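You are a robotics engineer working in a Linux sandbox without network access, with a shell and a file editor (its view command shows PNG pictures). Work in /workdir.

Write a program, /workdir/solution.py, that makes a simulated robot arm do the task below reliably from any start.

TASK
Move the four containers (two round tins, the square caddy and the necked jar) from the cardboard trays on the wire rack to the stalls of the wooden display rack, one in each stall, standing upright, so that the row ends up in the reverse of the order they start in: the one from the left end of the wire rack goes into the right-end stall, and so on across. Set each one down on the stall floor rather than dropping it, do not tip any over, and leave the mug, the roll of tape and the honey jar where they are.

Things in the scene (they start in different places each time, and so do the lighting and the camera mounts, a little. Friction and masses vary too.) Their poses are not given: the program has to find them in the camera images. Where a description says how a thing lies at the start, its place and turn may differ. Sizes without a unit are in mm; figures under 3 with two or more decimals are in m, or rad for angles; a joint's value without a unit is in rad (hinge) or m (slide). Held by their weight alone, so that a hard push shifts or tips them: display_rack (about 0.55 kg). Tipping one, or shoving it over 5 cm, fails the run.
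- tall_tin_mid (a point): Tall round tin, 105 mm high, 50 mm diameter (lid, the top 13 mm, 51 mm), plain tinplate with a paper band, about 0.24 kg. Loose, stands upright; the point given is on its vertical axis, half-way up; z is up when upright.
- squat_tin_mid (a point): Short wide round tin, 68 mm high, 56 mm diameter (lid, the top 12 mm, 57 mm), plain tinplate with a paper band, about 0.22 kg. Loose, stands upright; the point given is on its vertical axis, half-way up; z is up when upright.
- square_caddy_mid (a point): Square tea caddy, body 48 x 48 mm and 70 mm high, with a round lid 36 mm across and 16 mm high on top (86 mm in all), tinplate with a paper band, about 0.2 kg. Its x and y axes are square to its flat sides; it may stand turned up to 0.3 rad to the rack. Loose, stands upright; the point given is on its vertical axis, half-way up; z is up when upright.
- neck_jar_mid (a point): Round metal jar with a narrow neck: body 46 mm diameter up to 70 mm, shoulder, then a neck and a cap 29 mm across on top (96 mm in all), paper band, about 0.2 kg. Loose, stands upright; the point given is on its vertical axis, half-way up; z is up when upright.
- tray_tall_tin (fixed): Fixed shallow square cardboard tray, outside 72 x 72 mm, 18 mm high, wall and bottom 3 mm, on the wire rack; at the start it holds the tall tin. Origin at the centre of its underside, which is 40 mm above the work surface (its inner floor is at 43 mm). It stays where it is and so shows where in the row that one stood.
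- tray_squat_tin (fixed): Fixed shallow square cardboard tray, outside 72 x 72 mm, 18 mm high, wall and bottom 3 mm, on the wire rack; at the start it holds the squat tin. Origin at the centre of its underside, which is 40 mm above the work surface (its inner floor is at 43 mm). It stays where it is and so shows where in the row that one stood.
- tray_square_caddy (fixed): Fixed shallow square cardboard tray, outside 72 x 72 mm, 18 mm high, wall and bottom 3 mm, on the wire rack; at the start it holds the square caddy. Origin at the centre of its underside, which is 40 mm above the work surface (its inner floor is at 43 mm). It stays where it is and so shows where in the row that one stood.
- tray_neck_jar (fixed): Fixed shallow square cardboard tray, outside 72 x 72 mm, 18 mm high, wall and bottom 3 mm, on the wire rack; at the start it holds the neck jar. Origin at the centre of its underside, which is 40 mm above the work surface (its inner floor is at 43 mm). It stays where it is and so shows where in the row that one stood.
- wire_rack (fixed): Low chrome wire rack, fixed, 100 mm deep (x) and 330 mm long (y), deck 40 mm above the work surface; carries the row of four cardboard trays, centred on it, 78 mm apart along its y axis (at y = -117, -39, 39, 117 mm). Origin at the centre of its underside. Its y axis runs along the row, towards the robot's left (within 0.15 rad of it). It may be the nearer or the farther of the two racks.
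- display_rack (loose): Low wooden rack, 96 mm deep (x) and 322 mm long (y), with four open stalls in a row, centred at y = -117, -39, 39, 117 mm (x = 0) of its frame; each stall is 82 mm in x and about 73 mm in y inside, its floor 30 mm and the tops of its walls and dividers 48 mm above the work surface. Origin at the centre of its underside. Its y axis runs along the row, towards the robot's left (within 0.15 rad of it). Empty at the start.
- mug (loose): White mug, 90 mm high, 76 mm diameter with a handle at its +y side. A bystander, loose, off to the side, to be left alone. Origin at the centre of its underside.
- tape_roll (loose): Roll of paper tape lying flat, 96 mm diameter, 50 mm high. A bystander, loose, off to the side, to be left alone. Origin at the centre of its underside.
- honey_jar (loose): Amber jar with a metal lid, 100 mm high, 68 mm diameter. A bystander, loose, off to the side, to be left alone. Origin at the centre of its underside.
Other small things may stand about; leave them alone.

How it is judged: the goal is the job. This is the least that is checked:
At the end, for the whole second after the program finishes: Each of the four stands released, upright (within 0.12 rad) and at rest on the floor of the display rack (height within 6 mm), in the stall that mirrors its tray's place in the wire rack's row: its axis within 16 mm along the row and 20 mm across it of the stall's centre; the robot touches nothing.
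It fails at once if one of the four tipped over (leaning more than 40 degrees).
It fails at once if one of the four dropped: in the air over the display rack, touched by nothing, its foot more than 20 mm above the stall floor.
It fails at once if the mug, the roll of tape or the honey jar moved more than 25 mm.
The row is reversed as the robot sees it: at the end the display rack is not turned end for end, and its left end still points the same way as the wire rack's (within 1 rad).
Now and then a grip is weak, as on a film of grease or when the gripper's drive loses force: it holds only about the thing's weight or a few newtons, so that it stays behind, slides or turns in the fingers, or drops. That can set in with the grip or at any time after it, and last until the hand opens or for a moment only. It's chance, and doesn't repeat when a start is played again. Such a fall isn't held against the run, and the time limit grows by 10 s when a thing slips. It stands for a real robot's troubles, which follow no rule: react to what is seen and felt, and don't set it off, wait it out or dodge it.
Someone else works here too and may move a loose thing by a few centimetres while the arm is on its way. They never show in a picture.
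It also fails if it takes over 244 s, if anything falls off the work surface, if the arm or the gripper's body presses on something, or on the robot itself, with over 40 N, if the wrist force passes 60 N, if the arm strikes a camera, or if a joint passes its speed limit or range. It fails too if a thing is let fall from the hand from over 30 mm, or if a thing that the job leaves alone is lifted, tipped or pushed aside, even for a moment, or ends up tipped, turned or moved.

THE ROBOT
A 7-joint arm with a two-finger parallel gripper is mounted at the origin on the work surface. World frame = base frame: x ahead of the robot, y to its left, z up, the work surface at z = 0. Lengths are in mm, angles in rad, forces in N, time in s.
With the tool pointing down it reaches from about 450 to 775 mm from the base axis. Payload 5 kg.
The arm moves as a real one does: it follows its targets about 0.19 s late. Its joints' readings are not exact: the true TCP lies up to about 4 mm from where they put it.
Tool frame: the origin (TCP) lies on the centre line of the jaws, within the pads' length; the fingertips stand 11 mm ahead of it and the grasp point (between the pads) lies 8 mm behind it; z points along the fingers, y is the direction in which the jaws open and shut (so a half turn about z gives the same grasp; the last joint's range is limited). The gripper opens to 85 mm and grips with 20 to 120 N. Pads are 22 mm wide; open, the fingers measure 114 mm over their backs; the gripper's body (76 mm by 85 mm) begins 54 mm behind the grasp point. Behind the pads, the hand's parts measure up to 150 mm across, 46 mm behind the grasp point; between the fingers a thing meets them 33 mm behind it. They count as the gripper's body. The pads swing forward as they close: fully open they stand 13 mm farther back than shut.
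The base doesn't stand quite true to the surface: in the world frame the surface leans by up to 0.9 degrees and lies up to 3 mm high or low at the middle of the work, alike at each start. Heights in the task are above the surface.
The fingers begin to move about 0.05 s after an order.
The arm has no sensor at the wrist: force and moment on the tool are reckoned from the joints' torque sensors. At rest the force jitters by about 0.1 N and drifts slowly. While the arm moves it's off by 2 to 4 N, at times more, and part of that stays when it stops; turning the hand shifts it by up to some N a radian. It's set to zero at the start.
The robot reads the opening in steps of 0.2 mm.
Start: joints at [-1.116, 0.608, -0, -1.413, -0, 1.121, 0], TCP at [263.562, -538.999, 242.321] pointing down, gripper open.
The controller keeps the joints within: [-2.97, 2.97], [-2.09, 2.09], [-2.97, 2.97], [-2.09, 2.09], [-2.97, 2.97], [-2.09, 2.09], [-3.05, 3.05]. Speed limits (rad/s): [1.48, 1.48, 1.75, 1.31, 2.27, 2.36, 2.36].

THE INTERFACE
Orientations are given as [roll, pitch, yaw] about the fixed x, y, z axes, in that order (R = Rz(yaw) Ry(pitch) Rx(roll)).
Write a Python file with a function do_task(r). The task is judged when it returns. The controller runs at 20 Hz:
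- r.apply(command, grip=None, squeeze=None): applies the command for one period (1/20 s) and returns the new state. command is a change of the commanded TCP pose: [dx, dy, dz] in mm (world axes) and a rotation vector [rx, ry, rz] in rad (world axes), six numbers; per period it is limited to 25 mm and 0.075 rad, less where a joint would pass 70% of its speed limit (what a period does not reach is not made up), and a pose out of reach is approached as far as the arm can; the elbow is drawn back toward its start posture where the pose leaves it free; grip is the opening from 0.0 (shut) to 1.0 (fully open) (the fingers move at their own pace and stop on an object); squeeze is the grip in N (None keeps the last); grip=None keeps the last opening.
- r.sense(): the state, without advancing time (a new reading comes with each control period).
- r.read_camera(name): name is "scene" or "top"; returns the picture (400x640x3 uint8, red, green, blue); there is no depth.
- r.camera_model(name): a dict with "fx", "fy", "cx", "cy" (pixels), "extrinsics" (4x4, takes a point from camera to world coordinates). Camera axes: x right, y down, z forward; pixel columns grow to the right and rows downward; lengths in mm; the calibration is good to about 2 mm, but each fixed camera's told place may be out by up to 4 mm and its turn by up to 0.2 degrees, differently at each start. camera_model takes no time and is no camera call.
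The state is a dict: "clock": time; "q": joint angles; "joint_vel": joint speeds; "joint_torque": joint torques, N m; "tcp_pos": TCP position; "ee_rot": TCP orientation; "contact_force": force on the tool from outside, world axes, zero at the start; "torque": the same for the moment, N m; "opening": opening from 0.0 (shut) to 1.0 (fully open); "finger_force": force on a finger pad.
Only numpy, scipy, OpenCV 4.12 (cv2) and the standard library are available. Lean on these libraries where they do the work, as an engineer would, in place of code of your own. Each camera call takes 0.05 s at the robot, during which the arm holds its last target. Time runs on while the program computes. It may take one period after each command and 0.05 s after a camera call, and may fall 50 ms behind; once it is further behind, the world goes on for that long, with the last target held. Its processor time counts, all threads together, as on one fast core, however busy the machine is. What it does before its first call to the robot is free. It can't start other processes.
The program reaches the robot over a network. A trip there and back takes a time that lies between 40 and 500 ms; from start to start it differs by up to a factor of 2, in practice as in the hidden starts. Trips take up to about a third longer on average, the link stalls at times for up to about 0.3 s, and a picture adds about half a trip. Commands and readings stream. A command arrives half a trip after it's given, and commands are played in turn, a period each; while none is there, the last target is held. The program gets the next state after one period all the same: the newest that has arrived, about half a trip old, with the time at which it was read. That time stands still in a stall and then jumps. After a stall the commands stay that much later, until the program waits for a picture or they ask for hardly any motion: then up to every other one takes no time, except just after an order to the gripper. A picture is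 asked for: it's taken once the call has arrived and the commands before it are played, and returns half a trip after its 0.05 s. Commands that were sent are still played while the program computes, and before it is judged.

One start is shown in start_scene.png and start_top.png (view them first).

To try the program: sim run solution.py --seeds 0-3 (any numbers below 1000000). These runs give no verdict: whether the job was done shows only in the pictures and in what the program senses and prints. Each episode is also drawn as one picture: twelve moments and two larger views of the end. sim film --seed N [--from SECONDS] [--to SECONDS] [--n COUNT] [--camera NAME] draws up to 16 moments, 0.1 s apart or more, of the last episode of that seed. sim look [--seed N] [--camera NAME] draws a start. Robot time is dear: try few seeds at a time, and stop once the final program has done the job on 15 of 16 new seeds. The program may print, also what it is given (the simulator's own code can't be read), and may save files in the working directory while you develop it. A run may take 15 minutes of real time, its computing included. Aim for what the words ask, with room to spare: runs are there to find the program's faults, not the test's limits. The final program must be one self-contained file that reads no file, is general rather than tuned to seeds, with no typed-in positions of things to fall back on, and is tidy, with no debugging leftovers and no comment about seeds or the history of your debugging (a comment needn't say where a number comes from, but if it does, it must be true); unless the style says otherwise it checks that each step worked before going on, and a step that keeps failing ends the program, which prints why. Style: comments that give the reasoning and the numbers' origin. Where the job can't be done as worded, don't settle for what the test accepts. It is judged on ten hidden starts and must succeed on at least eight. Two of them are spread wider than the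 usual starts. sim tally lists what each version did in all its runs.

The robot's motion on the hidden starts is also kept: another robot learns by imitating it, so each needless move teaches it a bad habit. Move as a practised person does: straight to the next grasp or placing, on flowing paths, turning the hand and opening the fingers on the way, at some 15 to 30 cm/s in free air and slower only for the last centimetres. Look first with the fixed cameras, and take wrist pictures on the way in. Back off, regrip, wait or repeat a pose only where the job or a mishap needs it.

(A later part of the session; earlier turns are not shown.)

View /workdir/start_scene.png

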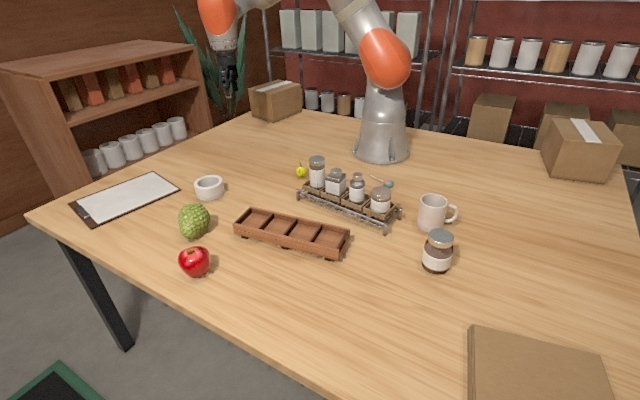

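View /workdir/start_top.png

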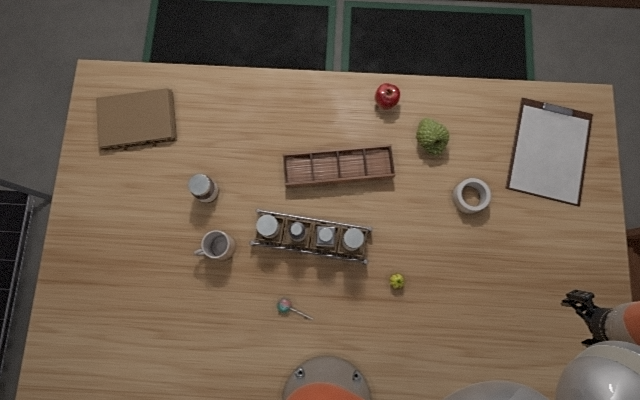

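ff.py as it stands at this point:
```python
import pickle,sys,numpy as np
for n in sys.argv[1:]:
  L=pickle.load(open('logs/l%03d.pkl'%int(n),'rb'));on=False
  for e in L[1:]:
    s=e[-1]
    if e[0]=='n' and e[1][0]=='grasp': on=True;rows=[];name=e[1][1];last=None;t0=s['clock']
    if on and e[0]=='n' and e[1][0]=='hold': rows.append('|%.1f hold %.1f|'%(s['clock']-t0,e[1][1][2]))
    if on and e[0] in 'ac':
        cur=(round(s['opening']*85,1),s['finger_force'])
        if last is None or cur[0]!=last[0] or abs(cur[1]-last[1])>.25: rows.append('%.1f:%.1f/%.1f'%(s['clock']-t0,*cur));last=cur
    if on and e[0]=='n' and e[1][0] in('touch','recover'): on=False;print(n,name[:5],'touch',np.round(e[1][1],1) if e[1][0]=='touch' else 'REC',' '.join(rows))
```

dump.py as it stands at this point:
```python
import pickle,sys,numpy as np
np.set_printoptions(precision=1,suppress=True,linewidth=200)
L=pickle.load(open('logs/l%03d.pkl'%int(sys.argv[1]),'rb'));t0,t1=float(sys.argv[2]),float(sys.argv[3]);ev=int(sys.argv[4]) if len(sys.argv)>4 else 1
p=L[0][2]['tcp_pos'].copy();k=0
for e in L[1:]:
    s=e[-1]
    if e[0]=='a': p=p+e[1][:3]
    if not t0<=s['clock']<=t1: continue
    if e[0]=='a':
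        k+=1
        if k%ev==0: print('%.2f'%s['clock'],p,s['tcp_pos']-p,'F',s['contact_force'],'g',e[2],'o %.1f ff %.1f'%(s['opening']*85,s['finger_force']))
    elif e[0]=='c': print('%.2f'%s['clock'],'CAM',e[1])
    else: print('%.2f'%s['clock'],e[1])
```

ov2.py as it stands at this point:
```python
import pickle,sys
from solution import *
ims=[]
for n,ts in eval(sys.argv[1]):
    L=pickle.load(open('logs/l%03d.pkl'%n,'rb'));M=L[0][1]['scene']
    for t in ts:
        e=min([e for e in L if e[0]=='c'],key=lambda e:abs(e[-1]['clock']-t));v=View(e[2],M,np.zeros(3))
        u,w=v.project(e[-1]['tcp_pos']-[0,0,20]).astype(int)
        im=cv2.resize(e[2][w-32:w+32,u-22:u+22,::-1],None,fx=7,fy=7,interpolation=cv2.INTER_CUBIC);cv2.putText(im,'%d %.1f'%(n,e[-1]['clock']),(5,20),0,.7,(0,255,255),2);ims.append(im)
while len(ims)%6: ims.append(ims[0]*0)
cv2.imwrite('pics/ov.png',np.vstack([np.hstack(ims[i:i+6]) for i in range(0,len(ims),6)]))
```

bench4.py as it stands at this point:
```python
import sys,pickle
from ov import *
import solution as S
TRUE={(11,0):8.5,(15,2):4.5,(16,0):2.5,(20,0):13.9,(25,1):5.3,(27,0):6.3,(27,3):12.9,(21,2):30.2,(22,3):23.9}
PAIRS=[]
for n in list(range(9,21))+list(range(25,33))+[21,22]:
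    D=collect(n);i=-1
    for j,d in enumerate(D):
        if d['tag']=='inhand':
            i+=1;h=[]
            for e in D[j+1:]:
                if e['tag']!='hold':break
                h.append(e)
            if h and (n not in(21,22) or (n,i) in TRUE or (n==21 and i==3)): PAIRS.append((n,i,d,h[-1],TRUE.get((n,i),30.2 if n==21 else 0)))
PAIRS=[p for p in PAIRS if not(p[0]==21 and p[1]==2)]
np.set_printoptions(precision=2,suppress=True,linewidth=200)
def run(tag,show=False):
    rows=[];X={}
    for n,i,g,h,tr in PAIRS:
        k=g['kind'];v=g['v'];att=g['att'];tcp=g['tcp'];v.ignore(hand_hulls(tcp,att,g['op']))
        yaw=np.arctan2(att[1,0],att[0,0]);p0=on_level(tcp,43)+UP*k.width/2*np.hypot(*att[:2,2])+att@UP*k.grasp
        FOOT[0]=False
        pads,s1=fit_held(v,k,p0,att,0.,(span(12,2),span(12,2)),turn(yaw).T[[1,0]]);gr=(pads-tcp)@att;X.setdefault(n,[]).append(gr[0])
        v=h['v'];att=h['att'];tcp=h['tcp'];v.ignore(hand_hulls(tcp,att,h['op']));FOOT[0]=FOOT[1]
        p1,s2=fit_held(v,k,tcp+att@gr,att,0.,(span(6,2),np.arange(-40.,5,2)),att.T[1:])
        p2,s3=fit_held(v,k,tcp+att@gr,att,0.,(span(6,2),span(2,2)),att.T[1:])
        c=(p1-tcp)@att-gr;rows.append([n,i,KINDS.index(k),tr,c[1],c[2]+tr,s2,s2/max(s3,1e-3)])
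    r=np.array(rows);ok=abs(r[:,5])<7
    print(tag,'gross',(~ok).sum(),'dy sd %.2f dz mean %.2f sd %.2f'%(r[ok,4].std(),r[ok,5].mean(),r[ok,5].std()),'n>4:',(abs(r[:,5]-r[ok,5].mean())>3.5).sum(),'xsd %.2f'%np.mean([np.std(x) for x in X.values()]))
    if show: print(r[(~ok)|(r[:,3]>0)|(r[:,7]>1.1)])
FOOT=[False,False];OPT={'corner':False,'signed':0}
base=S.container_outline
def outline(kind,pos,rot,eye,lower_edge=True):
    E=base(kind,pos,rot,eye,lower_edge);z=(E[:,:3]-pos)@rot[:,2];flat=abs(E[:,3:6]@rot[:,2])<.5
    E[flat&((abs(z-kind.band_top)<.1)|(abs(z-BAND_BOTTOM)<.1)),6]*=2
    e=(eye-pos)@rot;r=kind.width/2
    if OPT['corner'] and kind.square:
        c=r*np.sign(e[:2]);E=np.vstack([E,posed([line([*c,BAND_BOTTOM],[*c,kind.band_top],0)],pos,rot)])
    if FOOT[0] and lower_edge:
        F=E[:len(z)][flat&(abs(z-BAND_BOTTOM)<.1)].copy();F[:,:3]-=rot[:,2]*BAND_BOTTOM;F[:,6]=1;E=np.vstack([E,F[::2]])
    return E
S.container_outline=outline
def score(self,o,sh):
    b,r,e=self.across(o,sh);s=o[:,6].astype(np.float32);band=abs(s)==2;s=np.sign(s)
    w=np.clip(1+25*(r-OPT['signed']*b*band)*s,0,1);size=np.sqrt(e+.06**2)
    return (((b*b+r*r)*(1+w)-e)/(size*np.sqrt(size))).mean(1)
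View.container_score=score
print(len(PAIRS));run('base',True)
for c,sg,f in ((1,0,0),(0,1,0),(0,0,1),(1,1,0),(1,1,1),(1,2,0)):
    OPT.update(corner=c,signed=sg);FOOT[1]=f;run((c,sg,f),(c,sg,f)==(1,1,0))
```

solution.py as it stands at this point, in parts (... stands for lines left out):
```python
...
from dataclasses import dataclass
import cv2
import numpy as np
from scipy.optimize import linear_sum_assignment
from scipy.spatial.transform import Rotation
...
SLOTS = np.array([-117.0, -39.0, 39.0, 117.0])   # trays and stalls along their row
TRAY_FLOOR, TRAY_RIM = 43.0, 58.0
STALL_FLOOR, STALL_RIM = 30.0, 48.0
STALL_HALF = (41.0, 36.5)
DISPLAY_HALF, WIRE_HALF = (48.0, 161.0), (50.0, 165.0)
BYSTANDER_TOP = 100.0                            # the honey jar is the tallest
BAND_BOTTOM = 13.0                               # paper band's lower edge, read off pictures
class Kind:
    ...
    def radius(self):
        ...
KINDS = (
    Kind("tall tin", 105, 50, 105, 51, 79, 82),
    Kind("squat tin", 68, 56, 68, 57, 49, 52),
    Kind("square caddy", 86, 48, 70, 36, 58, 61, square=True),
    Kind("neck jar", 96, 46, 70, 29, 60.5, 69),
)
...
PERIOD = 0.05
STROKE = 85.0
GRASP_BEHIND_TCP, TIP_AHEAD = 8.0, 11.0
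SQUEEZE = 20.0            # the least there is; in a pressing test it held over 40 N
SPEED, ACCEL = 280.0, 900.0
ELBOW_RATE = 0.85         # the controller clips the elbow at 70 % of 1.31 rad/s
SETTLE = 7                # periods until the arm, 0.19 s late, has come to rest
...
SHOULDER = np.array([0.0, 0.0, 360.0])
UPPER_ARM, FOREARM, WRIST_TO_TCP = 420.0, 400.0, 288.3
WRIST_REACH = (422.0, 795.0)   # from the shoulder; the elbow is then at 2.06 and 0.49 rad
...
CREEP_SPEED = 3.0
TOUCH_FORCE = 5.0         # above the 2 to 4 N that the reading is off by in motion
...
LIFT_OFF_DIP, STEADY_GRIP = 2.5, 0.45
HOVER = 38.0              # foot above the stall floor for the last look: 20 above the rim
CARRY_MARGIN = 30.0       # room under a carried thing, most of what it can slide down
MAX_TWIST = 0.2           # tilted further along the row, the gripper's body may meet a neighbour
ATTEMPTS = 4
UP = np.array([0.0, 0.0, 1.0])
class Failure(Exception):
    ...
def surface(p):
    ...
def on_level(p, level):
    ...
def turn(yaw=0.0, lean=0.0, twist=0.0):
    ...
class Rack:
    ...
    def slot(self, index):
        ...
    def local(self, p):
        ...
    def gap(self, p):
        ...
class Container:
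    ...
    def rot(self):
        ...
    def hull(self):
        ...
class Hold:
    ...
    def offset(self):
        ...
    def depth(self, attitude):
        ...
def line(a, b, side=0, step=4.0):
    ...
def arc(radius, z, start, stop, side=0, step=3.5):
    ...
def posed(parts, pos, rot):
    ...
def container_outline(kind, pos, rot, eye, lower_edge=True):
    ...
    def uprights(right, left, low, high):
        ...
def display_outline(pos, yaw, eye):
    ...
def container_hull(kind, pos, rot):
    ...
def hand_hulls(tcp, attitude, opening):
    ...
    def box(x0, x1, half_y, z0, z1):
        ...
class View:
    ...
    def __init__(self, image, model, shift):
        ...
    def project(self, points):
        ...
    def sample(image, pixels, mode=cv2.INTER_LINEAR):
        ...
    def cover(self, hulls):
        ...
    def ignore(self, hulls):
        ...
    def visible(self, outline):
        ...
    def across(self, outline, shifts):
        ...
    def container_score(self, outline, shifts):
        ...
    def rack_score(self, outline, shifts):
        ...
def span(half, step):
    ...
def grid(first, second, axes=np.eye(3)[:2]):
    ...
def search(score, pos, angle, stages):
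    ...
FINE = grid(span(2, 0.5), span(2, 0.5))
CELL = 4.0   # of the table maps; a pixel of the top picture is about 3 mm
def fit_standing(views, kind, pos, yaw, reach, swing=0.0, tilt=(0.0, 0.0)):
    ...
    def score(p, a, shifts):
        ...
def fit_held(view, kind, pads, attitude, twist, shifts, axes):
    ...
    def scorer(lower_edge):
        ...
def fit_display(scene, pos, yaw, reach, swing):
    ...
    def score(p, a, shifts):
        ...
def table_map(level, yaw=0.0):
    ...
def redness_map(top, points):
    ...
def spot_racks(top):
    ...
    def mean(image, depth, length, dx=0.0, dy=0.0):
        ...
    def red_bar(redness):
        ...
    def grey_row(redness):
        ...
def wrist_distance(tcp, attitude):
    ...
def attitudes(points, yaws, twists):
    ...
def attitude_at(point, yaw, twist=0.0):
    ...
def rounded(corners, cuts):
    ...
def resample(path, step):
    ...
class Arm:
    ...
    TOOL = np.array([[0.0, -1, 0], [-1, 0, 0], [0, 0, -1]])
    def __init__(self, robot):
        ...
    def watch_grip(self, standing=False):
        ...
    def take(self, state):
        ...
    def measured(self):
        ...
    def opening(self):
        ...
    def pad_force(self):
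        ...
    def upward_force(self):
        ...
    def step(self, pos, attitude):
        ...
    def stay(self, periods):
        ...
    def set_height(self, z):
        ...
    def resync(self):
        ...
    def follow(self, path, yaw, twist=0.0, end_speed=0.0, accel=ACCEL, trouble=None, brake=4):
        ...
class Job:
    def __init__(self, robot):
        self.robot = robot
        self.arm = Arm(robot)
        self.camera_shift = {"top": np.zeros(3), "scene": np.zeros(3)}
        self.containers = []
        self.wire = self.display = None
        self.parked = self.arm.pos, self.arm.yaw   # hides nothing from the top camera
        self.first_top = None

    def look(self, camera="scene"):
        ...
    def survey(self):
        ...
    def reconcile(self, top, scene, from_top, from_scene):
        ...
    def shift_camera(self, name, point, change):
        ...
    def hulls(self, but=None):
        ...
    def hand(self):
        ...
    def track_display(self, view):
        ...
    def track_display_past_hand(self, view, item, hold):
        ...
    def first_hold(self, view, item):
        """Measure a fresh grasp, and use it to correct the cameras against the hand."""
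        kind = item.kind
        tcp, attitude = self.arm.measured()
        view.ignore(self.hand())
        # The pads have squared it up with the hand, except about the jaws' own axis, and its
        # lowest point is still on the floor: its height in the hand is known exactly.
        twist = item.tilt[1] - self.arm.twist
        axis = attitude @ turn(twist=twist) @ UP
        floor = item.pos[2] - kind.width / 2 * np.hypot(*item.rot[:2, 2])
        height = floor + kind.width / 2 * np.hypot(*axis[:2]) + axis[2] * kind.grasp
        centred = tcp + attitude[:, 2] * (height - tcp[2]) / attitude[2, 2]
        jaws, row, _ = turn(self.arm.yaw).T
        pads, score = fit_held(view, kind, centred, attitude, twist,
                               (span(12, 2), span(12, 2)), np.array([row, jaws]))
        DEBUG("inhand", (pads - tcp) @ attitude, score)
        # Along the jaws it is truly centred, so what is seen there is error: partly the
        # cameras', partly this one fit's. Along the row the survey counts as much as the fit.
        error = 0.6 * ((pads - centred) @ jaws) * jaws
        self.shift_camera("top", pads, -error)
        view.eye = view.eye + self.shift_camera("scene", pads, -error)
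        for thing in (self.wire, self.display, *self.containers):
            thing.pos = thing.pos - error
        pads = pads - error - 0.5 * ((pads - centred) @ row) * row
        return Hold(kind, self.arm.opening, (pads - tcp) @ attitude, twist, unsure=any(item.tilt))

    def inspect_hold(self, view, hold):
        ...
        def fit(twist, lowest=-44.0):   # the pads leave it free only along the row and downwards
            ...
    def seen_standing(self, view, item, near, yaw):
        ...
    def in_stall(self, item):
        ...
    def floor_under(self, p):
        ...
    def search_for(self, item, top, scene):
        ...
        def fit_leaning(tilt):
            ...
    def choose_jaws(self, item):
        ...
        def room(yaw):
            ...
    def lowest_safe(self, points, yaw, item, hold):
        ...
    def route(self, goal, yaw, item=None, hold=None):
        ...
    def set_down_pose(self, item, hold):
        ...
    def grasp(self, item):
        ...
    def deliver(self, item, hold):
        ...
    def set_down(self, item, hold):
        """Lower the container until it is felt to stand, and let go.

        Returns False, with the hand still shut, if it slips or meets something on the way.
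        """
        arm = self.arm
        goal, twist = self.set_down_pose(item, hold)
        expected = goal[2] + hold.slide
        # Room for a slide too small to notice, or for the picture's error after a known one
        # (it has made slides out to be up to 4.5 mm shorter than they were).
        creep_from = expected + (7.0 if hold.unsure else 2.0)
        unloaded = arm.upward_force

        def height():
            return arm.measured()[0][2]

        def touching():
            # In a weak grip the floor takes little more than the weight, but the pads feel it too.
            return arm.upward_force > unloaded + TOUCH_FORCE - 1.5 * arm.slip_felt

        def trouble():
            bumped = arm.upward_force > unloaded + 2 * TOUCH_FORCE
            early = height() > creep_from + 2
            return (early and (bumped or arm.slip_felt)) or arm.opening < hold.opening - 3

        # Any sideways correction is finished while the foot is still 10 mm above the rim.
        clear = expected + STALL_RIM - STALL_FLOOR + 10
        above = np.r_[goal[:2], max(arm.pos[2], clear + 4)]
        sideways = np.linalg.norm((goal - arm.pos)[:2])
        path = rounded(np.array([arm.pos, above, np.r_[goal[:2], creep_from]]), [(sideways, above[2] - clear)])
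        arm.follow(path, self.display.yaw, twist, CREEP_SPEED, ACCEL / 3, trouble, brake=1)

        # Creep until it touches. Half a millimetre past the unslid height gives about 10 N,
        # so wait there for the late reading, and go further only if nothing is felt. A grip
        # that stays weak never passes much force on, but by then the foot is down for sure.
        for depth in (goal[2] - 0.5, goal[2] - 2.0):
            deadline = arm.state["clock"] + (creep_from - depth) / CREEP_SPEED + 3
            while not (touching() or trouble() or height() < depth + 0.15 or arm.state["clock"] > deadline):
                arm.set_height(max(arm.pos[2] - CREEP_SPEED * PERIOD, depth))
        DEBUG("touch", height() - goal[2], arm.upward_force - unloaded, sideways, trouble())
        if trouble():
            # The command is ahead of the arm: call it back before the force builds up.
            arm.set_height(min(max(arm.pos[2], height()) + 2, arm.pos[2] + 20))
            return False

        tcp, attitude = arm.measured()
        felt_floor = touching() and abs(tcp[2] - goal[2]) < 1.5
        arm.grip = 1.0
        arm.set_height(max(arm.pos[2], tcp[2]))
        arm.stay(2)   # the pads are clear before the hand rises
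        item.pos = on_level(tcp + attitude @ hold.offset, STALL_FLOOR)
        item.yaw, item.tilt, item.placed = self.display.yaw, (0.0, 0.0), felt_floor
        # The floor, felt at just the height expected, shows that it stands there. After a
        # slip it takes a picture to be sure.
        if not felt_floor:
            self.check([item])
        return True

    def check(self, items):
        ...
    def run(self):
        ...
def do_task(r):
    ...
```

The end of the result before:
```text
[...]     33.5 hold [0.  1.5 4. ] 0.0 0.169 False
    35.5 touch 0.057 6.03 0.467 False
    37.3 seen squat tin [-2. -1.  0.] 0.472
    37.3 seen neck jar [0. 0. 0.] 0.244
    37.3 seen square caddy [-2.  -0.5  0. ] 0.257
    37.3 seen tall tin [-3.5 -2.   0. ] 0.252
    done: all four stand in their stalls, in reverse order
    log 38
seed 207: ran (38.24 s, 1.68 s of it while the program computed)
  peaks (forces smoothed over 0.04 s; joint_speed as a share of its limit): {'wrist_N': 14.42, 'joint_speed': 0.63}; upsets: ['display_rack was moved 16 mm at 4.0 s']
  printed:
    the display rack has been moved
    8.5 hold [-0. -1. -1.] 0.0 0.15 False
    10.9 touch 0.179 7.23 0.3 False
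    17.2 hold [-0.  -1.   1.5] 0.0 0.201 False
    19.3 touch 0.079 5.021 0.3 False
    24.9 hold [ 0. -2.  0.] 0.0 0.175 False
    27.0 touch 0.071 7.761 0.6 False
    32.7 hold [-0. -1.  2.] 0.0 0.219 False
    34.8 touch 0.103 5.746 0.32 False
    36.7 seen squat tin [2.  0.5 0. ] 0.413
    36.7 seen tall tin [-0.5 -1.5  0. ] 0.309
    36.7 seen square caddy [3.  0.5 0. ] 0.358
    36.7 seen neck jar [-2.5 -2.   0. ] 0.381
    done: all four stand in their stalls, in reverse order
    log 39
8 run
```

```bash
cd /workdir; python3 ff.py 36 | cut -c1-300; python3 dump.py 36 18.4 20.7 2; grep -h -A1 'grasp square' out1.txt out2.txt | grep inhand; grep -h inhand out1.txt out2.txt | awk '{printf "%s %s; ", $3,$4}'; python3 ov2.py "((34,(4.8,7.7)),(36,(33.3,36.2,15.5,18.5)))"
```

View /workdir/pics/ov.png

```text
36 tall  touch 0.4 0.2:50.1/19.4 0.7:50.1/19.8 0.7:50.1/21.3 |3.6 hold 4.0| |5.4 hold 3.0|
36 squat touch 3.1 0.2:55.6/21.5 0.8:55.6/21.8 |3.0 hold 0.0| 4.5:55.6/22.8
36 neck  touch 0.2 0.2:45.0/19.7 0.7:45.0/20.9 |3.2 hold 1.0| 5.2:45.0/21.2 5.3:45.0/21.6
36 squar touch -0.0 0.2:47.5/21.2 0.7:47.5/20.3 0.8:47.5/21.0 |2.9 hold -5.0| 6.6:47.5/21.5
18.54 CAM scene
18.54 ('hold', array([0., 1., 0.]), np.float64(0.0), np.float32(0.17401688), False)
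18.70 ('track', array([0., 0., 0.]), np.float64(0.0), np.float32(0.68955797), array([0., 0., 0.]), np.float32(0.68955797), np.float64(0.7942122186495177))
18.78 [635.9 -51.3 109. ] [-0.1  0.2  1.4] F [-1.6  1.9 -2.4] g 0.0 o 55.6 ff 21.7
18.85 [635.9 -51.4 104.7] [-0.1  0.3  5.6] F [-1.7  1.9 -2.5] g 0.0 o 55.6 ff 21.7
19.00 [635.9 -51.4  97.6] [-0.1  0.3 12.8] F [-1.8  1.9 -2.5] g 0.0 o 55.6 ff 21.7
19.08 [635.9 -51.4  88.2] [-0.   0.3 22.2] F [-1.8  1.9 -2.5] g 0.0 o 55.6 ff 21.7
19.20 [635.9 -51.4  80.7] [-0.   0.3 29.6] F [-1.8  1.8 -2.4] g 0.0 o 55.6 ff 21.7
19.30 [635.9 -51.4  76.2] [-0.   0.2 33.6] F [-2.3  1.4 -2.1] g 0.0 o 55.6 ff 21.7
19.38 [635.9 -51.4  74.4] [ 0.   0.1 34. ] F [-1.4  1.8 -1.8] g 0.0 o 55.6 ff 21.7
19.50 [635.9 -51.4  74.1] [ 0.   0.1 29.6] F [-1.  -0.1 -2.3] g 0.0 o 55.6 ff 21.7
19.56 [635.9 -51.4  73.8] [ 0.   0.  26.3] F [-1.5  1.4 -2.7] g 0.0 o 55.6 ff 21.7
19.70 [635.9 -51.4  73.5] [ 0.   0.  15.8] F [-3.2  1.2 -3.4] g 0.0 o 55.6 ff 21.7
19.79 [635.9 -51.4  73.2] [-0.1  0.  10.1] F [-0.9  2.  -2.6] g 0.0 o 55.6 ff 21.7
19.90 [635.9 -51.4  72.9] [-0.1  0.   5.4] F [-1.8  1.  -2.9] g 0.0 o 55.6 ff 21.7
19.99 [635.9 -51.4  72.6] [-0.1 -0.   3.4] F [-2.2  0.8 -2.9] g 0.0 o 55.6 ff 21.7
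20.02 ('touch', np.float64(3.1280523929346487), np.float64(9.543900957405713), np.float64(0.30000000000000004), False)
20.04 [635.9 -51.4  75.6] [-0.  -0.  -0.1] F [-5.7  0.4 16.5] g 1.0 o 55.6 ff 22.6
20.18 [635.9 -51.4  75.6] [ 0.5 -0.1 -0.4] F [-8.4  0.9 33. ] g 1.0 o 55.6 ff 23.5
20.28 [635.9 -51.4  79.6] [ 0.6 -0.1 -4.6] F [-10.    1.4  40.8] g 1.0 o 55.6 ff 24.1
20.39 [635.9 -51.4  91.7] [  0.8  -0.1 -16.9] F [-11.1   2.1  48.2] g 1.0 o 55.6 ff 24.7
20.50 [635.9 -51.4 112. ] [  0.9  -0.  -37.6] F [-8.7  1.7 40.9] g 1.0 o 55.6 ff 24.3
20.58 [635.9 -51.4 137.8] [  0.5  -0.  -64. ] F [-1.9  1.1 -1.6] g 1.0 o 60.5 ff 0.0
20.68 [635.9 -51.4 158.1] [  0.    0.  -83.7] F [-1.6  1.1 -0.9] g 1.0 o 74.2 ff 0.0
    4.3 inhand [-2.  -4.5  7.8] 0.132
    34.0 inhand [1.5 0.5 7.8] 0.11
    15.5 inhand [2.5 0.5 7.8] 0.161
    16.8 inhand [4.5 1.5 7.8] 0.219
    29.8 inhand [-0.   1.5  7.8] 0.162
    33.9 inhand [2.  0.  7.8] 0.179
    13.0 inhand [-0.5  1.   7.8] 0.221
    4.5 inhand [ 4.  -4.   7.7] 0.088
    5.7 inhand [-1.  -1.   7.8] 0.153
    21.1 inhand [-0.   2.   7.8] 0.099
    4.6 inhand [-4.  -0.5  7.7] 0.134
    33.4 inhand [-8.  -1.   7.8] 0.112
    13.7 inhand [ 0.5 -0.   7.8] 0.162
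    23.2 inhand [-1.   2.   7.8] 0.206
    23.5 inhand [0.5 0.5 7.8] 0.092
    22.3 inhand [-2.5 -0.5  7.8] 0.197
[-2. -4.5; [4.5 2.; [-5.5 -4.; [4.5 1.5; [ 2.; [2.5 1.; [ 1.5; [1.5 0.5; [3. 1.; [2.5 0.5; [1.5 0.5; [1. 1.; [3.5 0.; [4.5 1.5; [ 1.; [-1.5 -0.; [-0.5 -1.5; [-0. 1.5; [4.5 0.5; [2. 1.5; [-2. -0.5; [2. 0.; [4. 1.5; [-0.5 1.; [-0. -0.; [-0. 0.5; [ 4.; [2. 0.5; [-3. 1.; [ 2.5; [-1. -1.; [-1.5 -0.5; [ 1.; [ 1.5; [ 2.; [1.5 1.; [-0. 2.; [1. 1.; [-4. -0.5; [ 4.5; [ 4.; [ 0.5; [6.5 1.5; [0.5 1.5; [-0.5 2.; [-8. -1.; [6.5 0.5; [ 0.5; [0. 1.; [-1. -0.5; [5. 2.; [-1. 1.5; [-1. 2.; [-1.5 0.; [ 0.; [2.5 2.; [-0. 0.5; [0.5 0.5; [2. 2.; [-3.5 -0.; [-0. -0.5; [-2.5 -0.5; [3. 1.;
```

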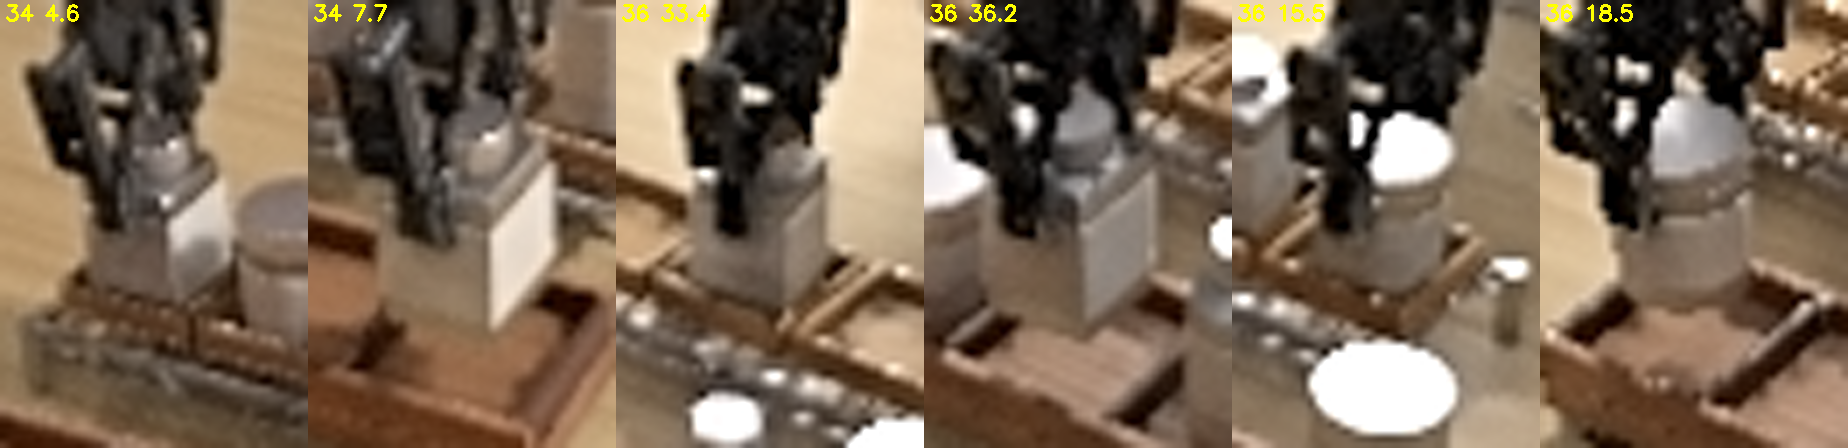

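```bash
cd /workdir; python3 - <<'E'
s=open('bench4.py').read()
s=s[:s.index('def run(tag')].replace("list(range(25,33))+[21,22]","list(range(25,41))").replace("(21,2):30.2","(36,1):3.1,(38,1):2.8,(21,2):30.2")+'''
rows=[];cur=None
for n,i,g,h,tr in PAIRS:
    if n!=cur: cur=n;b=0;P=2.5**2
    k=g['kind'];v=g['v'];att=g['att'];tcp=g['tcp'];v.ignore(hand_hulls(tcp,att,g['op']))
    yaw=np.arctan2(att[1,0],att[0,0]);p0=on_level(tcp,43)+UP*k.width/2*np.hypot(*att[:2,2])+att@UP*k.grasp
    pads,s1=fit_held(v,k,p0,att,0.,(span(12,2),span(12,2)),turn(yaw).T[[1,0]]);gr=(pads-tcp)@att
    R=(3.5 if k.square else 1.8)**2;K=P/(P+R);inn=gr[0]-b;b+=K*inn;P=P*(1-K)+.5**2
    v=h['v'];att=h['att'];tcp=h['tcp'];v.ignore(hand_hulls(tcp,att,h['op']));row=[KINDS.index(k),inn]
    for ref in (gr,np.array([b,gr[1]/2,gr[2]])):
        p1,s2=fit_held(v,k,tcp+att@ref,att,0.,(span(6,2),np.arange(-2.-2*round(tr/2),5,2)),att.T[1:]);c=(p1-tcp)@att-ref;row+=[c[1],c[2]+tr]
    rows.append(row)
r=np.array(rows);print(len(r),r.mean(0),r.std(0),r.min(0),r.max(0),sep='\\n')
for k in range(4): print(r[r[:,0]==k].mean(0),r[r[:,0]==k].std(0))
'''
open('bench5.py','w').write(s)
E
python3 bench5.py
```

```text
110
[1.49 1.04 0.25 1.27 0.03 0.95]
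[1.12 2.61 2.16 1.92 1.93 1.56]
[ 0.   -8.26 -5.   -6.   -6.   -4.  ]
[3.  7.5 7.5 4.5 7.5 5.5]
[0.   0.88 0.39 1.31 0.12 1.21] [0.   2.87 2.7  1.88 2.52 1.75]
[ 1.    2.11  0.26  1.73 -0.24  0.93] [0.   2.14 1.64 1.63 1.37 1.36]
[ 2.    0.31 -0.04  0.9  -0.23  0.8 ] [0.   2.92 2.52 2.47 2.13 1.62]
[3.   0.9  0.41 1.15 0.48 0.87] [0.   2.01 1.42 1.4  1.27 1.45]
```

```bash
cd /workdir; python3 - <<'E'
s=open('solution.py').read()
def rep(a,b):
    global s
    assert s.count(a)==1,(s.count(a),a)
    s=s.replace(a,b)
def between(a,b,new):
    global s
    i=s.index(a);j=s.index(b,i);s=s[:i]+new+s[j:]
between("        # Along the jaws it is truly centred","        self.shift_camera(\"top\", pads","""        # Along the jaws it is truly centred, so what is seen there is error: the cameras', or
        # this one fit's. The two are weighed as in a Kalman filter; in recorded grasps the fit
        # scattered by about 2 mm, and for the caddy by up to twice that.
        gain = self.camera_variance / (self.camera_variance + (3.5 if kind.square else 1.8) ** 2)
        self.camera_variance = self.camera_variance * (1 - gain) + 0.5 ** 2
        error = gain * ((pads - centred) @ jaws) * jaws
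""")
rep("        pads = pads - error - 0.5 * ((pads - centred) @ row) * row\n","        pads = centred + 0.5 * ((pads - centred) @ row) * row   # the survey counts as much as the fit\n")
rep("        self.containers = []\n","        self.camera_variance = 2.5 ** 2   # of where they see things, against the hand\n        self.containers = []\n")
rep("(7.0 if hold.unsure else 2.0)","(7.0 if hold.unsure else 3.5)")
rep("        # Room for a slide too small to notice, or for the picture's error after a known one\n        # (it has made slides out to be up to 4.5 mm shorter than they were).","        # Room for a slide too small to notice (3 mm has happened), or for the picture's error\n        # after a known one (it has made them out to be up to 5.5 mm shorter than they were).")
open('solution.py','w').write(s)
E
cp solution.py work.py; grep -n DEBUG solution.py; awk 'length>104{print FILENAME":"FNR": "length}' solution.py; sed -n '/^class Job/,$p' solution.py
```

```text
642:        DEBUG("survey", scores)
658:        DEBUG("display", pos, yaw, score)
704:        DEBUG("track", pos - rack.pos, yaw - rack.yaw, score, elsewhere[0] - rack.pos, elsewhere[2], seen)
745:        DEBUG("inhand", (pads - tcp) @ attitude, score)
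777:        DEBUG("hold", change, twist, score, felt)
791:        DEBUG("seen", item.kind.name, pos - near, score)
840:        DEBUG("search", kind.name, pos, upright, best[0], best[2], np.array(best[3]) * 10)
935:            DEBUG("grasp", kind.name, arm.opening, arm.pad_force, arm.state["contact_force"])
1007:        DEBUG("touch", height() - goal[2], arm.upward_force - unloaded, sideways, trouble())
solution.py:704: 106
solution.py:820: 110
solution.py:838: 105
solution.py:901: 108
solution.py:927: 114
solution.py:955: 108
solution.py:956: 105
solution.py:997: 111
solution.py:1005: 108
class Job:
    def __init__(self, robot):
        self.robot = robot
        self.arm = Arm(robot)
        self.camera_shift = {"top": np.zeros(3), "scene": np.zeros(3)}
        self.camera_variance = 2.5 ** 2   # of where they see things, against the hand
        self.containers = []
        self.wire = self.display = None
        self.parked = self.arm.pos, self.arm.yaw   # hides nothing from the top camera
        self.first_top = None

    def look(self, camera="scene"):
        image = self.robot.read_camera(camera)
        self.arm.take(self.robot.sense())
        return View(image, self.robot.camera_model(camera), self.camera_shift[camera])

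    # ------------------------------------------------------------ seeing
    def survey(self):
        """Find both racks, and which container stands in which tray."""
        top, scene = self.look("top"), self.look("scene")
        self.first_top = top
        (display_pos, display_yaw), (row_pos, row_yaw) = spot_racks(top)
        self.wire = Rack(row_pos, row_yaw, WIRE_HALF, TRAY_FLOOR, TRAY_RIM)

        # Try every kind in every tray; the assignment with the best total wins. The two
        # cameras can disagree by over 10 mm, so each gets a fit of its own.
        fits, scores = {}, np.zeros((4, 4))
        for tray, k in np.ndindex(4, 4):
            above = fit_standing([top], KINDS[k], self.wire.slot(tray), row_yaw, 16, 0.36)
            aside = fit_standing([scene], KINDS[k], above[0], above[1], 16)
            fits[tray, k], scores[tray, k] = (above, aside), above[2] + aside[2]
        found = list(zip(*linear_sum_assignment(scores, maximize=True)))
        DEBUG("survey", scores)
        if min(scores[pair] for pair in found) < 0.3:
            raise Failure("the four containers are not to be seen on the wire rack")
        from_top, from_scene = (np.array([fits[pair][i][0] for pair in found]) for i in (0, 1))
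        feet = from_top + self.reconcile(top, scene, from_top, from_scene)

        self.wire.pos = on_level(feet.mean(axis=0), 0)
        self.wire.yaw = -np.arctan(np.polyfit(feet[:, 1], feet[:, 0], 1)[0])
        for (tray, k), foot in zip(found, feet):
            kind = KINDS[k]
            yaw = fits[tray, k][0][1] if kind.square else self.wire.yaw
            foot, yaw, _ = fit_standing([top, scene], kind, on_level(foot, TRAY_FLOOR), yaw, 2, 0.12)
            self.containers.append(Container(kind, foot, yaw, stall=3 - tray))

        scene.ignore(self.hulls())
        pos, yaw, score = fit_display(scene, display_pos, display_yaw, 30, 0.09)
        DEBUG("display", pos, yaw, score)
        if score < 0.12:
            raise Failure("the display rack is not to be seen")
        self.display = Rack(pos, yaw, DISPLAY_HALF, STALL_FLOOR, STALL_RIM)

    def reconcile(self, top, scene, from_top, from_scene):
        """Shift the two cameras so that they agree on the containers' places.

        Each is about equally wrong across its line of sight, so the slanting scene camera
        gets as much say as the top one sideways, and less in range. Returns the
        correction to what the top camera saw.
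        """
        at_top = from_top.mean(axis=0)
        disagreement = np.median(from_scene - from_top, axis=0)[:2]
        weights = []
        for view in (top, scene):
            ray = (at_top - view.eye) / np.linalg.norm(at_top - view.eye)
            weights.append(np.eye(2) - np.outer(ray[:2], ray[:2]))
        share = np.linalg.solve(sum(weights), weights[1] @ disagreement)
        top.eye = top.eye + self.shift_camera("top", at_top, np.r_[share, 0])
        scene.eye = scene.eye + self.shift_camera("scene", at_top, np.r_[share - disagreement, 0])
        return np.r_[share, 0]

    def shift_camera(self, name, point, change):
        """Correct a camera, by the least shift that moves what it sees at `point` by `change`."""
        ray = point - np.asarray(self.robot.camera_model(name)["extrinsics"])[:3, 3]
        shift = change - ray * (ray @ change) / (ray @ ray)
        self.camera_shift[name] = self.camera_shift[name] + shift
        return shift

    def hulls(self, but=None):
        return [c.hull for c in self.containers if c is not but]

    def hand(self):
        tcp, attitude = self.arm.measured()
        return hand_hulls(tcp, attitude, self.arm.opening)

    def track_display(self, view):
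        """Find the display rack again; someone may have moved it, and what stands in it.

        Returns True only if it is seen, and seen where it was.
        """
        rack = self.display
        seen = view.visible(display_outline(rack.pos, rack.yaw, view.eye))
        pos, yaw, score = fit_display(view, rack.pos, rack.yaw, 0, 0)
        elsewhere = fit_display(view, rack.pos, rack.yaw, 48, 0.15)
        DEBUG("track", pos - rack.pos, yaw - rack.yaw, score, elsewhere[0] - rack.pos, elsewhere[2], seen)
        # The fine fit reaches 3 mm, and 4 mm along the row costs it a tenth of its score.
        moved = elsewhere[2] > 1.08 * score and np.linalg.norm(elsewhere[0] - rack.pos) > 5
        moved = moved or elsewhere[2] > 1.25 * score
        if moved:
            pos, yaw, score = elsewhere
        else:   # a half-hidden view only fine-tunes the pose
            trust = seen ** 2 / 2
            pos, yaw = rack.pos + trust * (pos - rack.pos), rack.yaw + trust * (yaw - rack.yaw)
        if score < 0.12 * seen:   # good fits score at least twice that
            return False
        for c in self.containers:
            if c.placed:
                c.pos = on_level(pos + turn(yaw) @ rack.local(c.pos), STALL_FLOOR)
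                c.yaw += yaw - rack.yaw
        rack.pos, rack.yaw = pos, yaw
        if moved:
            print("the display rack has been moved")
        return not moved

    def track_display_past_hand(self, view, item, hold):
        tcp, attitude = self.arm.measured()
        held = container_hull(hold.kind, tcp + attitude @ hold.offset - hold.slide * UP, attitude)
        view.ignore(self.hand() + self.hulls(but=item) + [held])
        return self.track_display(view)

    def first_hold(self, view, item):
        """Measure a fresh grasp, and use it to correct the cameras against the hand."""
        kind = item.kind
        tcp, attitude = self.arm.measured()
        view.ignore(self.hand())
        # The pads have squared it up with the hand, except about the jaws' own axis, and its
        # lowest point is still on the floor: its height in the hand is known exactly.
        twist = item.tilt[1] - self.arm.twist
        axis = attitude @ turn(twist=twist) @ UP
        floor = item.pos[2] - kind.width / 2 * np.hypot(*item.rot[:2, 2])
        height = floor + kind.width / 2 * np.hypot(*axis[:2]) + axis[2] * kind.grasp
        centred = tcp + attitude[:, 2] * (height - tcp[2]) / attitude[2, 2]
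        jaws, row, _ = turn(self.arm.yaw).T
        pads, score = fit_held(view, kind, centred, attitude, twist,
                               (span(12, 2), span(12, 2)), np.array([row, jaws]))
        DEBUG("inhand", (pads - tcp) @ attitude, score)
        # Along the jaws it is truly centred, so what is seen there is error: the cameras', or
        # this one fit's. The two are weighed as in a Kalman filter; in recorded grasps the fit
        # scattered by about 2 mm, and for the caddy by up to twice that.
        gain = self.camera_variance / (self.camera_variance + (3.5 if kind.square else 1.8) ** 2)
        self.camera_variance = self.camera_variance * (1 - gain) + 0.5 ** 2
        error = gain * ((pads - centred) @ jaws) * jaws
        self.shift_camera("top", pads, -error)
        view.eye = view.eye + self.shift_camera("scene", pads, -error)
        for thing in (self.wire, self.display, *self.containers):
            thing.pos = thing.pos - error
        pads = centred + 0.5 * ((pads - centred) @ row) * row   # the survey counts as much as the fit
        return Hold(kind, self.arm.opening, (pads - tcp) @ attitude, twist, unsure=any(item.tilt))

    def inspect_hold(self, view, hold):
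        """See whether the container has slid or turned between the pads."""
        arm = self.arm
        tcp, attitude = arm.measured()
        view.ignore(self.hand())

        def fit(twist, lowest=-44.0):   # the pads leave it free only along the row and downwards
            return *fit_held(view, hold.kind, tcp + attitude @ hold.pads, attitude, twist,
                             (span(6, 2), np.arange(lowest, 5, 2)), attitude.T[1:]), twist

        # By chance alone a wrong outline fits up to a quarter better than the true one, so a
        # long slide or a turn has to do better than that.
        pads, score, twist = fit(hold.twist, -2.0)
        for other in (fit(hold.twist), max(map(fit, span(0.35, 0.07)), key=lambda f: f[1])):
            if other[1] > 1.3 * max(score, 0.03):
                pads, score, twist = other
        felt = arm.slip_felt or arm.opening < hold.opening - 0.7
        change = (pads - tcp) @ attitude - hold.pads
        DEBUG("hold", change, twist, score, felt)
        # The fit scatters by about 2 mm, so sideways it is only averaged in.
        hold.pads = hold.pads + [0, change[1] * (0.3 if twist == hold.twist else 1), 0]
        hold.slide = max(-change[2], 0.0)
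        if felt or hold.slide > 6 or twist != hold.twist:
            print(f"the {hold.kind.name} has slipped: {hold.slide:.0f} mm down, turned {twist:.2f} rad")
            hold.unsure = True
        hold.twist, hold.opening = twist, arm.opening
        arm.watch_grip()

    def seen_standing(self, view, item, near, yaw):
        """If the scene picture clearly shows the container upright there, note its pose."""
        view.ignore(self.hand())
        pos, yaw, score = fit_standing([view], item.kind, near, yaw, 16, 0.24)
        DEBUG("seen", item.kind.name, pos - near, score)
        # In recorded pictures a standing container scored 0.12 to 0.5, an empty place up to
        # 0.11 and a fallen container up to 0.15. Only one that is already known to stand
        # there gets the benefit of the doubt. A fit at the edge of the search is no peak.
        if score < (0.11 if item.placed else 0.17) or np.abs(pos - near).max() > 13:
            return False
        item.pos, item.yaw, item.tilt = pos, yaw, (0.0, 0.0)
        return True

    def in_stall(self, item):
        """Whether it stands flat on the floor of its own stall."""
        off = np.abs(self.display.local(item.pos)[:2] - [0, SLOTS[item.stall]])
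        on_floor = abs(item.pos[2] - surface(item.pos) - STALL_FLOOR) < 2
        room = np.array(STALL_HALF) - item.kind.width / 2 + 2   # 2 mm for the fit's error
        return on_floor and not any(item.tilt) and np.all(off < room)

    def floor_under(self, p):
        racks = [rack for rack in (self.wire, self.display) if rack.gap(p) == 0]
        return racks[0].floor if racks else 0.0

    def search_for(self, item, top, scene):
        """Find a container that may be anywhere, standing or leaning on a wall."""
        kind = item.kind
        # Try the grey blobs that are not the other containers, nor there from the start.
        points = table_map(STALL_FLOOR + 0.8 * kind.height)
        others = top.sample(top.cover(self.hulls(but=item)), top.project(points), cv2.INTER_NEAREST)
        grey, at_start = (cv2.blur(np.clip(-redness_map(v, points), 0, 0.12), (9, 9))
                          for v in (top, self.first_top))
        near_racks = np.minimum(self.wire.gap(points), self.display.gap(points)) < 10
        bystanders = cv2.dilate(np.uint8((at_start > 0.06) & (self.wire.gap(points) > 25)), np.ones((21, 21)))
        grey[(others > 0) | ((bystanders > 0) & ~near_racks)] = 0
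        top.ignore(self.hulls(but=item))
        fits = []
        for _ in range(3):
            i, j = np.unravel_index(grey.argmax(), grey.shape)
            cv2.circle(grey, (int(j), int(i)), 12, 0, -1)
            spot = on_level(points[i, j], self.floor_under(points[i, j]))
            fits.append(fit_standing([top, scene], kind, spot, self.wire.yaw, 22, 0.72))
        pos, yaw, upright = max(fits, key=lambda result: result[2])

        # A wall 18 mm high props a foot up by 0.4 rad at most.
        def fit_leaning(tilt):
            axis = turn(yaw, *tilt) @ UP
            foot = on_level(pos - 0.7 * kind.height * axis,
                            self.floor_under(pos) + kind.width / 2 * np.hypot(*axis[:2]))
            return *fit_standing([top, scene], kind, foot, yaw, 10, 0.12, tilt), tilt

        tilts = [(a, b) for a in span(0.39, 0.13) for b in span(0.39, 0.13) if 0 < np.hypot(a, b) < 0.42]
        best = max(map(fit_leaning, tilts), key=lambda result: result[2])
        DEBUG("search", kind.name, pos, upright, best[0], best[2], np.array(best[3]) * 10)
        if best[2] < 1.2 * upright:
            best = pos, yaw, upright, (0.0, 0.0)
        if best[2] < 0.25:   # in recorded pictures: fallen up to 0.22, otherwise 0.28 or more
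            raise Failure(f"the {kind.name} is not standing anywhere in reach; it may have fallen over")
        item.pos, item.yaw, _, item.tilt = best
        self.choose_jaws(item)

    # ------------------------------------------------------------ planning
    def choose_jaws(self, item):
        """For a container that stands on the table, turn the jaws so the fingers have room."""
        if self.floor_under(item.pos) > 0 or any(item.tilt):
            return

        def room(yaw):
            fingers = item.pos + np.outer([-50, 50], turn(yaw)[:, 0])
            return min(self.wire.gap(fingers).min(), self.display.gap(fingers).min(), 25)

        # A quarter turn this way is within the last joint's range; the other way is not.
        item.yaw = max(item.yaw, item.yaw + np.pi / 2, key=room)

    def lowest_safe(self, points, yaw, item, hold):
        """The least TCP height over each point that clears everything on the table."""
        jaws = turn(yaw)[:, 0]
        # Each part is (centres, radius, reach below the TCP with its margin).
        parts = [(points + x * jaws, 20.0, TIP_AHEAD + 6) for x in (-45, -15, 15, 45)]
        if hold:
            parts.append((points, hold.kind.radius,
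                          hold.depth(self.arm.attitude) + max(CARRY_MARGIN, hold.slide + 15)))
        need = np.zeros(len(points))
        for centres, radius, drop in parts:
            gaps = [rack.gap(centres) for rack in (self.wire, self.display)]
            tops = [np.where(np.minimum(*gaps) > 45, BYSTANDER_TOP, 0)]   # off the racks
            tops += [np.where(gap < radius + 10, rack.rim, 0)
                     for gap, rack in zip(gaps, (self.wire, self.display))]
            for c in self.containers:
                if not (hold and c is item):
                    distance = np.linalg.norm((centres - c.pos)[:, :2], axis=1)
                    tops.append(np.where(distance < radius + c.kind.radius + 10,
                                         c.pos[2] + c.kind.height, 0))
            need = np.maximum(need, np.max(tops, axis=0) + drop)
        return need

    def route(self, goal, yaw, item=None, hold=None):
        """The lowest arch to the goal that clears everything: up, across and down in one sweep."""
        start = self.arm.pos
        distance = np.linalg.norm((goal - start)[:2])
        if distance < 8:
            return rounded(np.array([start, np.r_[goal[:2], max(start[2], goal[2])], goal]), [(20, 20)])
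        # Within 5 mm of either end the hand is in the free column above its own place.
        stations = np.linspace(5, distance - 5, 60) if distance > 10 else np.array([distance / 2])
        ground = start + np.outer(stations / distance, goal - start)
        need = self.lowest_safe(ground, (yaw + self.arm.yaw) / 2, item, hold)
        sweep = min(distance / 2, 90)
        for total in np.arange(0, 500, 10):
            rises = np.arange(0, total + 1, 10)
            # Among arches of the same total rise, the most level one comes first.
            for rise in sorted(rises, key=lambda up: abs(start[2] + 2 * up - goal[2] - total)):
                heights = (start[2] + rise, goal[2] + total - rise)
                if max(heights) < need.max():
                    continue
                corners = np.array([start, np.r_[start[:2], heights[0]], np.r_[goal[:2], heights[1]], goal])
                path = rounded(corners, [(50, sweep), (sweep, 50)])
                gone = np.linalg.norm((path - start)[:, :2], axis=1)
                if np.all(np.interp(stations, gone, path[:, 2]) >= need):
                    return path
        raise Failure("there is no clear path")

    def set_down_pose(self, item, hold):
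        """TCP position and hand twist at which the container touches its stall's floor,
        if it has not slid."""
        # A turn in the fingers is undone with the hand.
        twist = -np.clip(hold.twist, -MAX_TWIST, MAX_TWIST)
        stall = self.display.slot(item.stall)
        goal = stall + UP * item.kind.grasp
        for _ in range(2):   # the hand's lean depends on where it ends up
            attitude = attitude_at(goal, self.display.yaw, twist)
            goal = np.r_[(stall - attitude @ hold.offset)[:2], stall[2] + hold.depth(attitude)]
        return goal, twist

    # ------------------------------------------------------------ acting
    def grasp(self, item):
        """Take hold of a container, jaws across the row. Returns the hold, or None."""
        arm, kind = self.arm, item.kind
        # One that leans is met halfway by the hand, and taken higher, as its top edge is.
        twist = np.clip(item.tilt[1], -MAX_TWIST, MAX_TWIST)
        raised = kind.lid / 2 * np.hypot(item.tilt[0], item.tilt[1] - twist)
        goal = item.pos + item.rot @ UP * kind.grasp + turn(item.yaw, 0, twist) @ UP * (raised - GRASP_BEHIND_TCP)
        arm.grip = 1.0
        arm.follow(self.route(goal, item.yaw), item.yaw, twist)
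        arm.stay(SETTLE - 3)   # the rest passes before the fingers arrive
        for _ in range(2):
            arm.grip = 0.0
            arm.stay(8)        # 40 mm of closing takes 0.35 s
            view = self.look()
            DEBUG("grasp", kind.name, arm.opening, arm.pad_force, arm.state["contact_force"])
            if abs(arm.opening - kind.width) < 4 and arm.pad_force > 0.75 * SQUEEZE:
                arm.watch_grip(standing=True)
                item.placed = False
                hold = self.first_hold(view, item)
                self.track_display_past_hand(view, item, hold)
                return hold
            print(f"no firm grip on the {kind.name}")
            if arm.opening < kind.width - 4:
                break          # it is not between the pads, so gripping again won't help
            arm.grip = 1.0
            arm.stay(6)
        return None

    def deliver(self, item, hold):
        """Carry the container to its stall and stand it there. False if it is lost on the way."""
        arm = self.arm
        for _ in range(2 * ATTEMPTS):
            goal, twist = self.set_down_pose(item, hold)
            # If the fingers close further it has gone, or hangs by its cap: stop and see.
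            arrived = arm.follow(self.route(goal + (HOVER + hold.slide) * UP, self.display.yaw, item, hold),
                                 self.display.yaw, twist, trouble=lambda: arm.opening < hold.opening - 3)
            arm.stay(SETTLE)
            view = self.look()
            if arm.opening < min(item.kind.lid, item.kind.width) - 8:
                print(f"the {item.kind.name} is no longer in the hand")
                return False
            arm.resync()
            self.inspect_hold(view, hold)
            if self.track_display_past_hand(view, item, hold) and arrived and self.set_down(item, hold):
                return True
        raise Failure(f"the {item.kind.name} cannot be set down in its stall")

    def set_down(self, item, hold):
        """Lower the container until it is felt to stand, and let go.

        Returns False, with the hand still shut, if it slips or meets something on the way.
        """
        arm = self.arm
        goal, twist = self.set_down_pose(item, hold)
        expected = goal[2] + hold.slide
        # Room for a slide too small to notice (3 mm has happened), or for the picture's error
        # after a known one (it has made them out to be up to 5.5 mm shorter than they were).
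        creep_from = expected + (7.0 if hold.unsure else 3.5)
        unloaded = arm.upward_force

        def height():
            return arm.measured()[0][2]

        def touching():
            # In a weak grip the floor takes little more than the weight, but the pads feel it too.
            return arm.upward_force > unloaded + TOUCH_FORCE - 1.5 * arm.slip_felt

        def trouble():
            bumped = arm.upward_force > unloaded + 2 * TOUCH_FORCE
            early = height() > creep_from + 2
            return (early and (bumped or arm.slip_felt)) or arm.opening < hold.opening - 3

        # Any sideways correction is finished while the foot is still 10 mm above the rim.
        clear = expected + STALL_RIM - STALL_FLOOR + 10
        above = np.r_[goal[:2], max(arm.pos[2], clear + 4)]
        sideways = np.linalg.norm((goal - arm.pos)[:2])
        path = rounded(np.array([arm.pos, above, np.r_[goal[:2], creep_from]]), [(sideways, above[2] - clear)])
        arm.follow(path, self.display.yaw, twist, CREEP_SPEED, ACCEL / 3, trouble, brake=1)

        # Creep until it touches. Half a millimetre past the unslid height gives about 10 N,
        # so wait there for the late reading, and go further only if nothing is felt. A grip
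        # that stays weak never passes much force on, but by then the foot is down for sure.
        for depth in (goal[2] - 0.5, goal[2] - 2.0):
            deadline = arm.state["clock"] + (creep_from - depth) / CREEP_SPEED + 3
            while not (touching() or trouble() or height() < depth + 0.15 or arm.state["clock"] > deadline):
                arm.set_height(max(arm.pos[2] - CREEP_SPEED * PERIOD, depth))
        DEBUG("touch", height() - goal[2], arm.upward_force - unloaded, sideways, trouble())
        if trouble():
            # The command is ahead of the arm: call it back before the force builds up.
            arm.set_height(min(max(arm.pos[2], height()) + 2, arm.pos[2] + 20))
            return False

        tcp, attitude = arm.measured()
        felt_floor = touching() and abs(tcp[2] - goal[2]) < 1.5
        arm.grip = 1.0
        arm.set_height(max(arm.pos[2], tcp[2]))
        arm.stay(2)   # the pads are clear before the hand rises
        item.pos = on_level(tcp + attitude @ hold.offset, STALL_FLOOR)
        item.yaw, item.tilt, item.placed = self.display.yaw, (0.0, 0.0), felt_floor
        # The floor, felt at just the height expected, shows that it stands there. After a
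        # slip it takes a picture to be sure.
        if not felt_floor:
            self.check([item])
        return True

    def check(self, items):
        """Lift the open hand clear and see where these containers are."""
        arm = self.arm
        arm.grip = 1.0
        # The hand hides nothing from straight above the nearest place that one may be at.
        places = [p for c in items for p in (c.pos, self.display.slot(c.stall))]
        nearest = min(places, key=lambda p: np.linalg.norm((p - arm.pos)[:2]))
        if np.linalg.norm((nearest - arm.pos)[:2]) < 15:
            nearest = arm.pos
        clear = max(c.pos[2] + c.kind.height for c in self.containers) + TIP_AHEAD + 25
        goal = np.r_[nearest[:2], max(clear, arm.pos[2])]
        if np.linalg.norm(goal - arm.pos) > 1:
            arm.follow(self.route(goal, arm.yaw), arm.yaw, arm.twist)
        arm.stay(SETTLE)
        scene = self.look()
        scene.ignore(self.hand() + self.hulls())
        self.track_display(scene)
        missing = [c for c in items if not (
            self.seen_standing(scene, c, c.pos, c.yaw)
            or self.seen_standing(scene, c, self.display.slot(c.stall), self.display.yaw))]
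        if missing:   # out of the top camera's way, to look with both
            arm.follow(self.route(*self.parked), self.parked[1])
            arm.stay(SETTLE)
            top, scene = self.look("top"), self.look("scene")
            self.track_display(scene)
            for c in missing:
                self.search_for(c, top, scene)
        for c in items:
            c.placed = self.in_stall(c)

    def run(self):
        self.survey()
        # The right end is nearest to the hand's start; each stall filled is then across
        # from the next tray, which keeps the empty trips short.
        queue = [self.containers[tray] for tray in (0, 3, 1, 2)]
        while waiting := [c for c in queue if not c.placed]:
            item = waiting[0]
            item.attempts += 1
            if item.attempts > ATTEMPTS:
                raise Failure(f"the {item.kind.name} is not in its stall after {ATTEMPTS} attempts")
            hold = self.grasp(item)
            if not (hold and self.deliver(item, hold)):
                self.check([item])
            if all(c.placed for c in queue):
                self.check(queue)
        print("done: all four stand in their stalls, in reverse order")


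def do_task(r):
    try:
        Job(r).run()
    except Failure as failure:
        print(f"stopped: {failure}")
```

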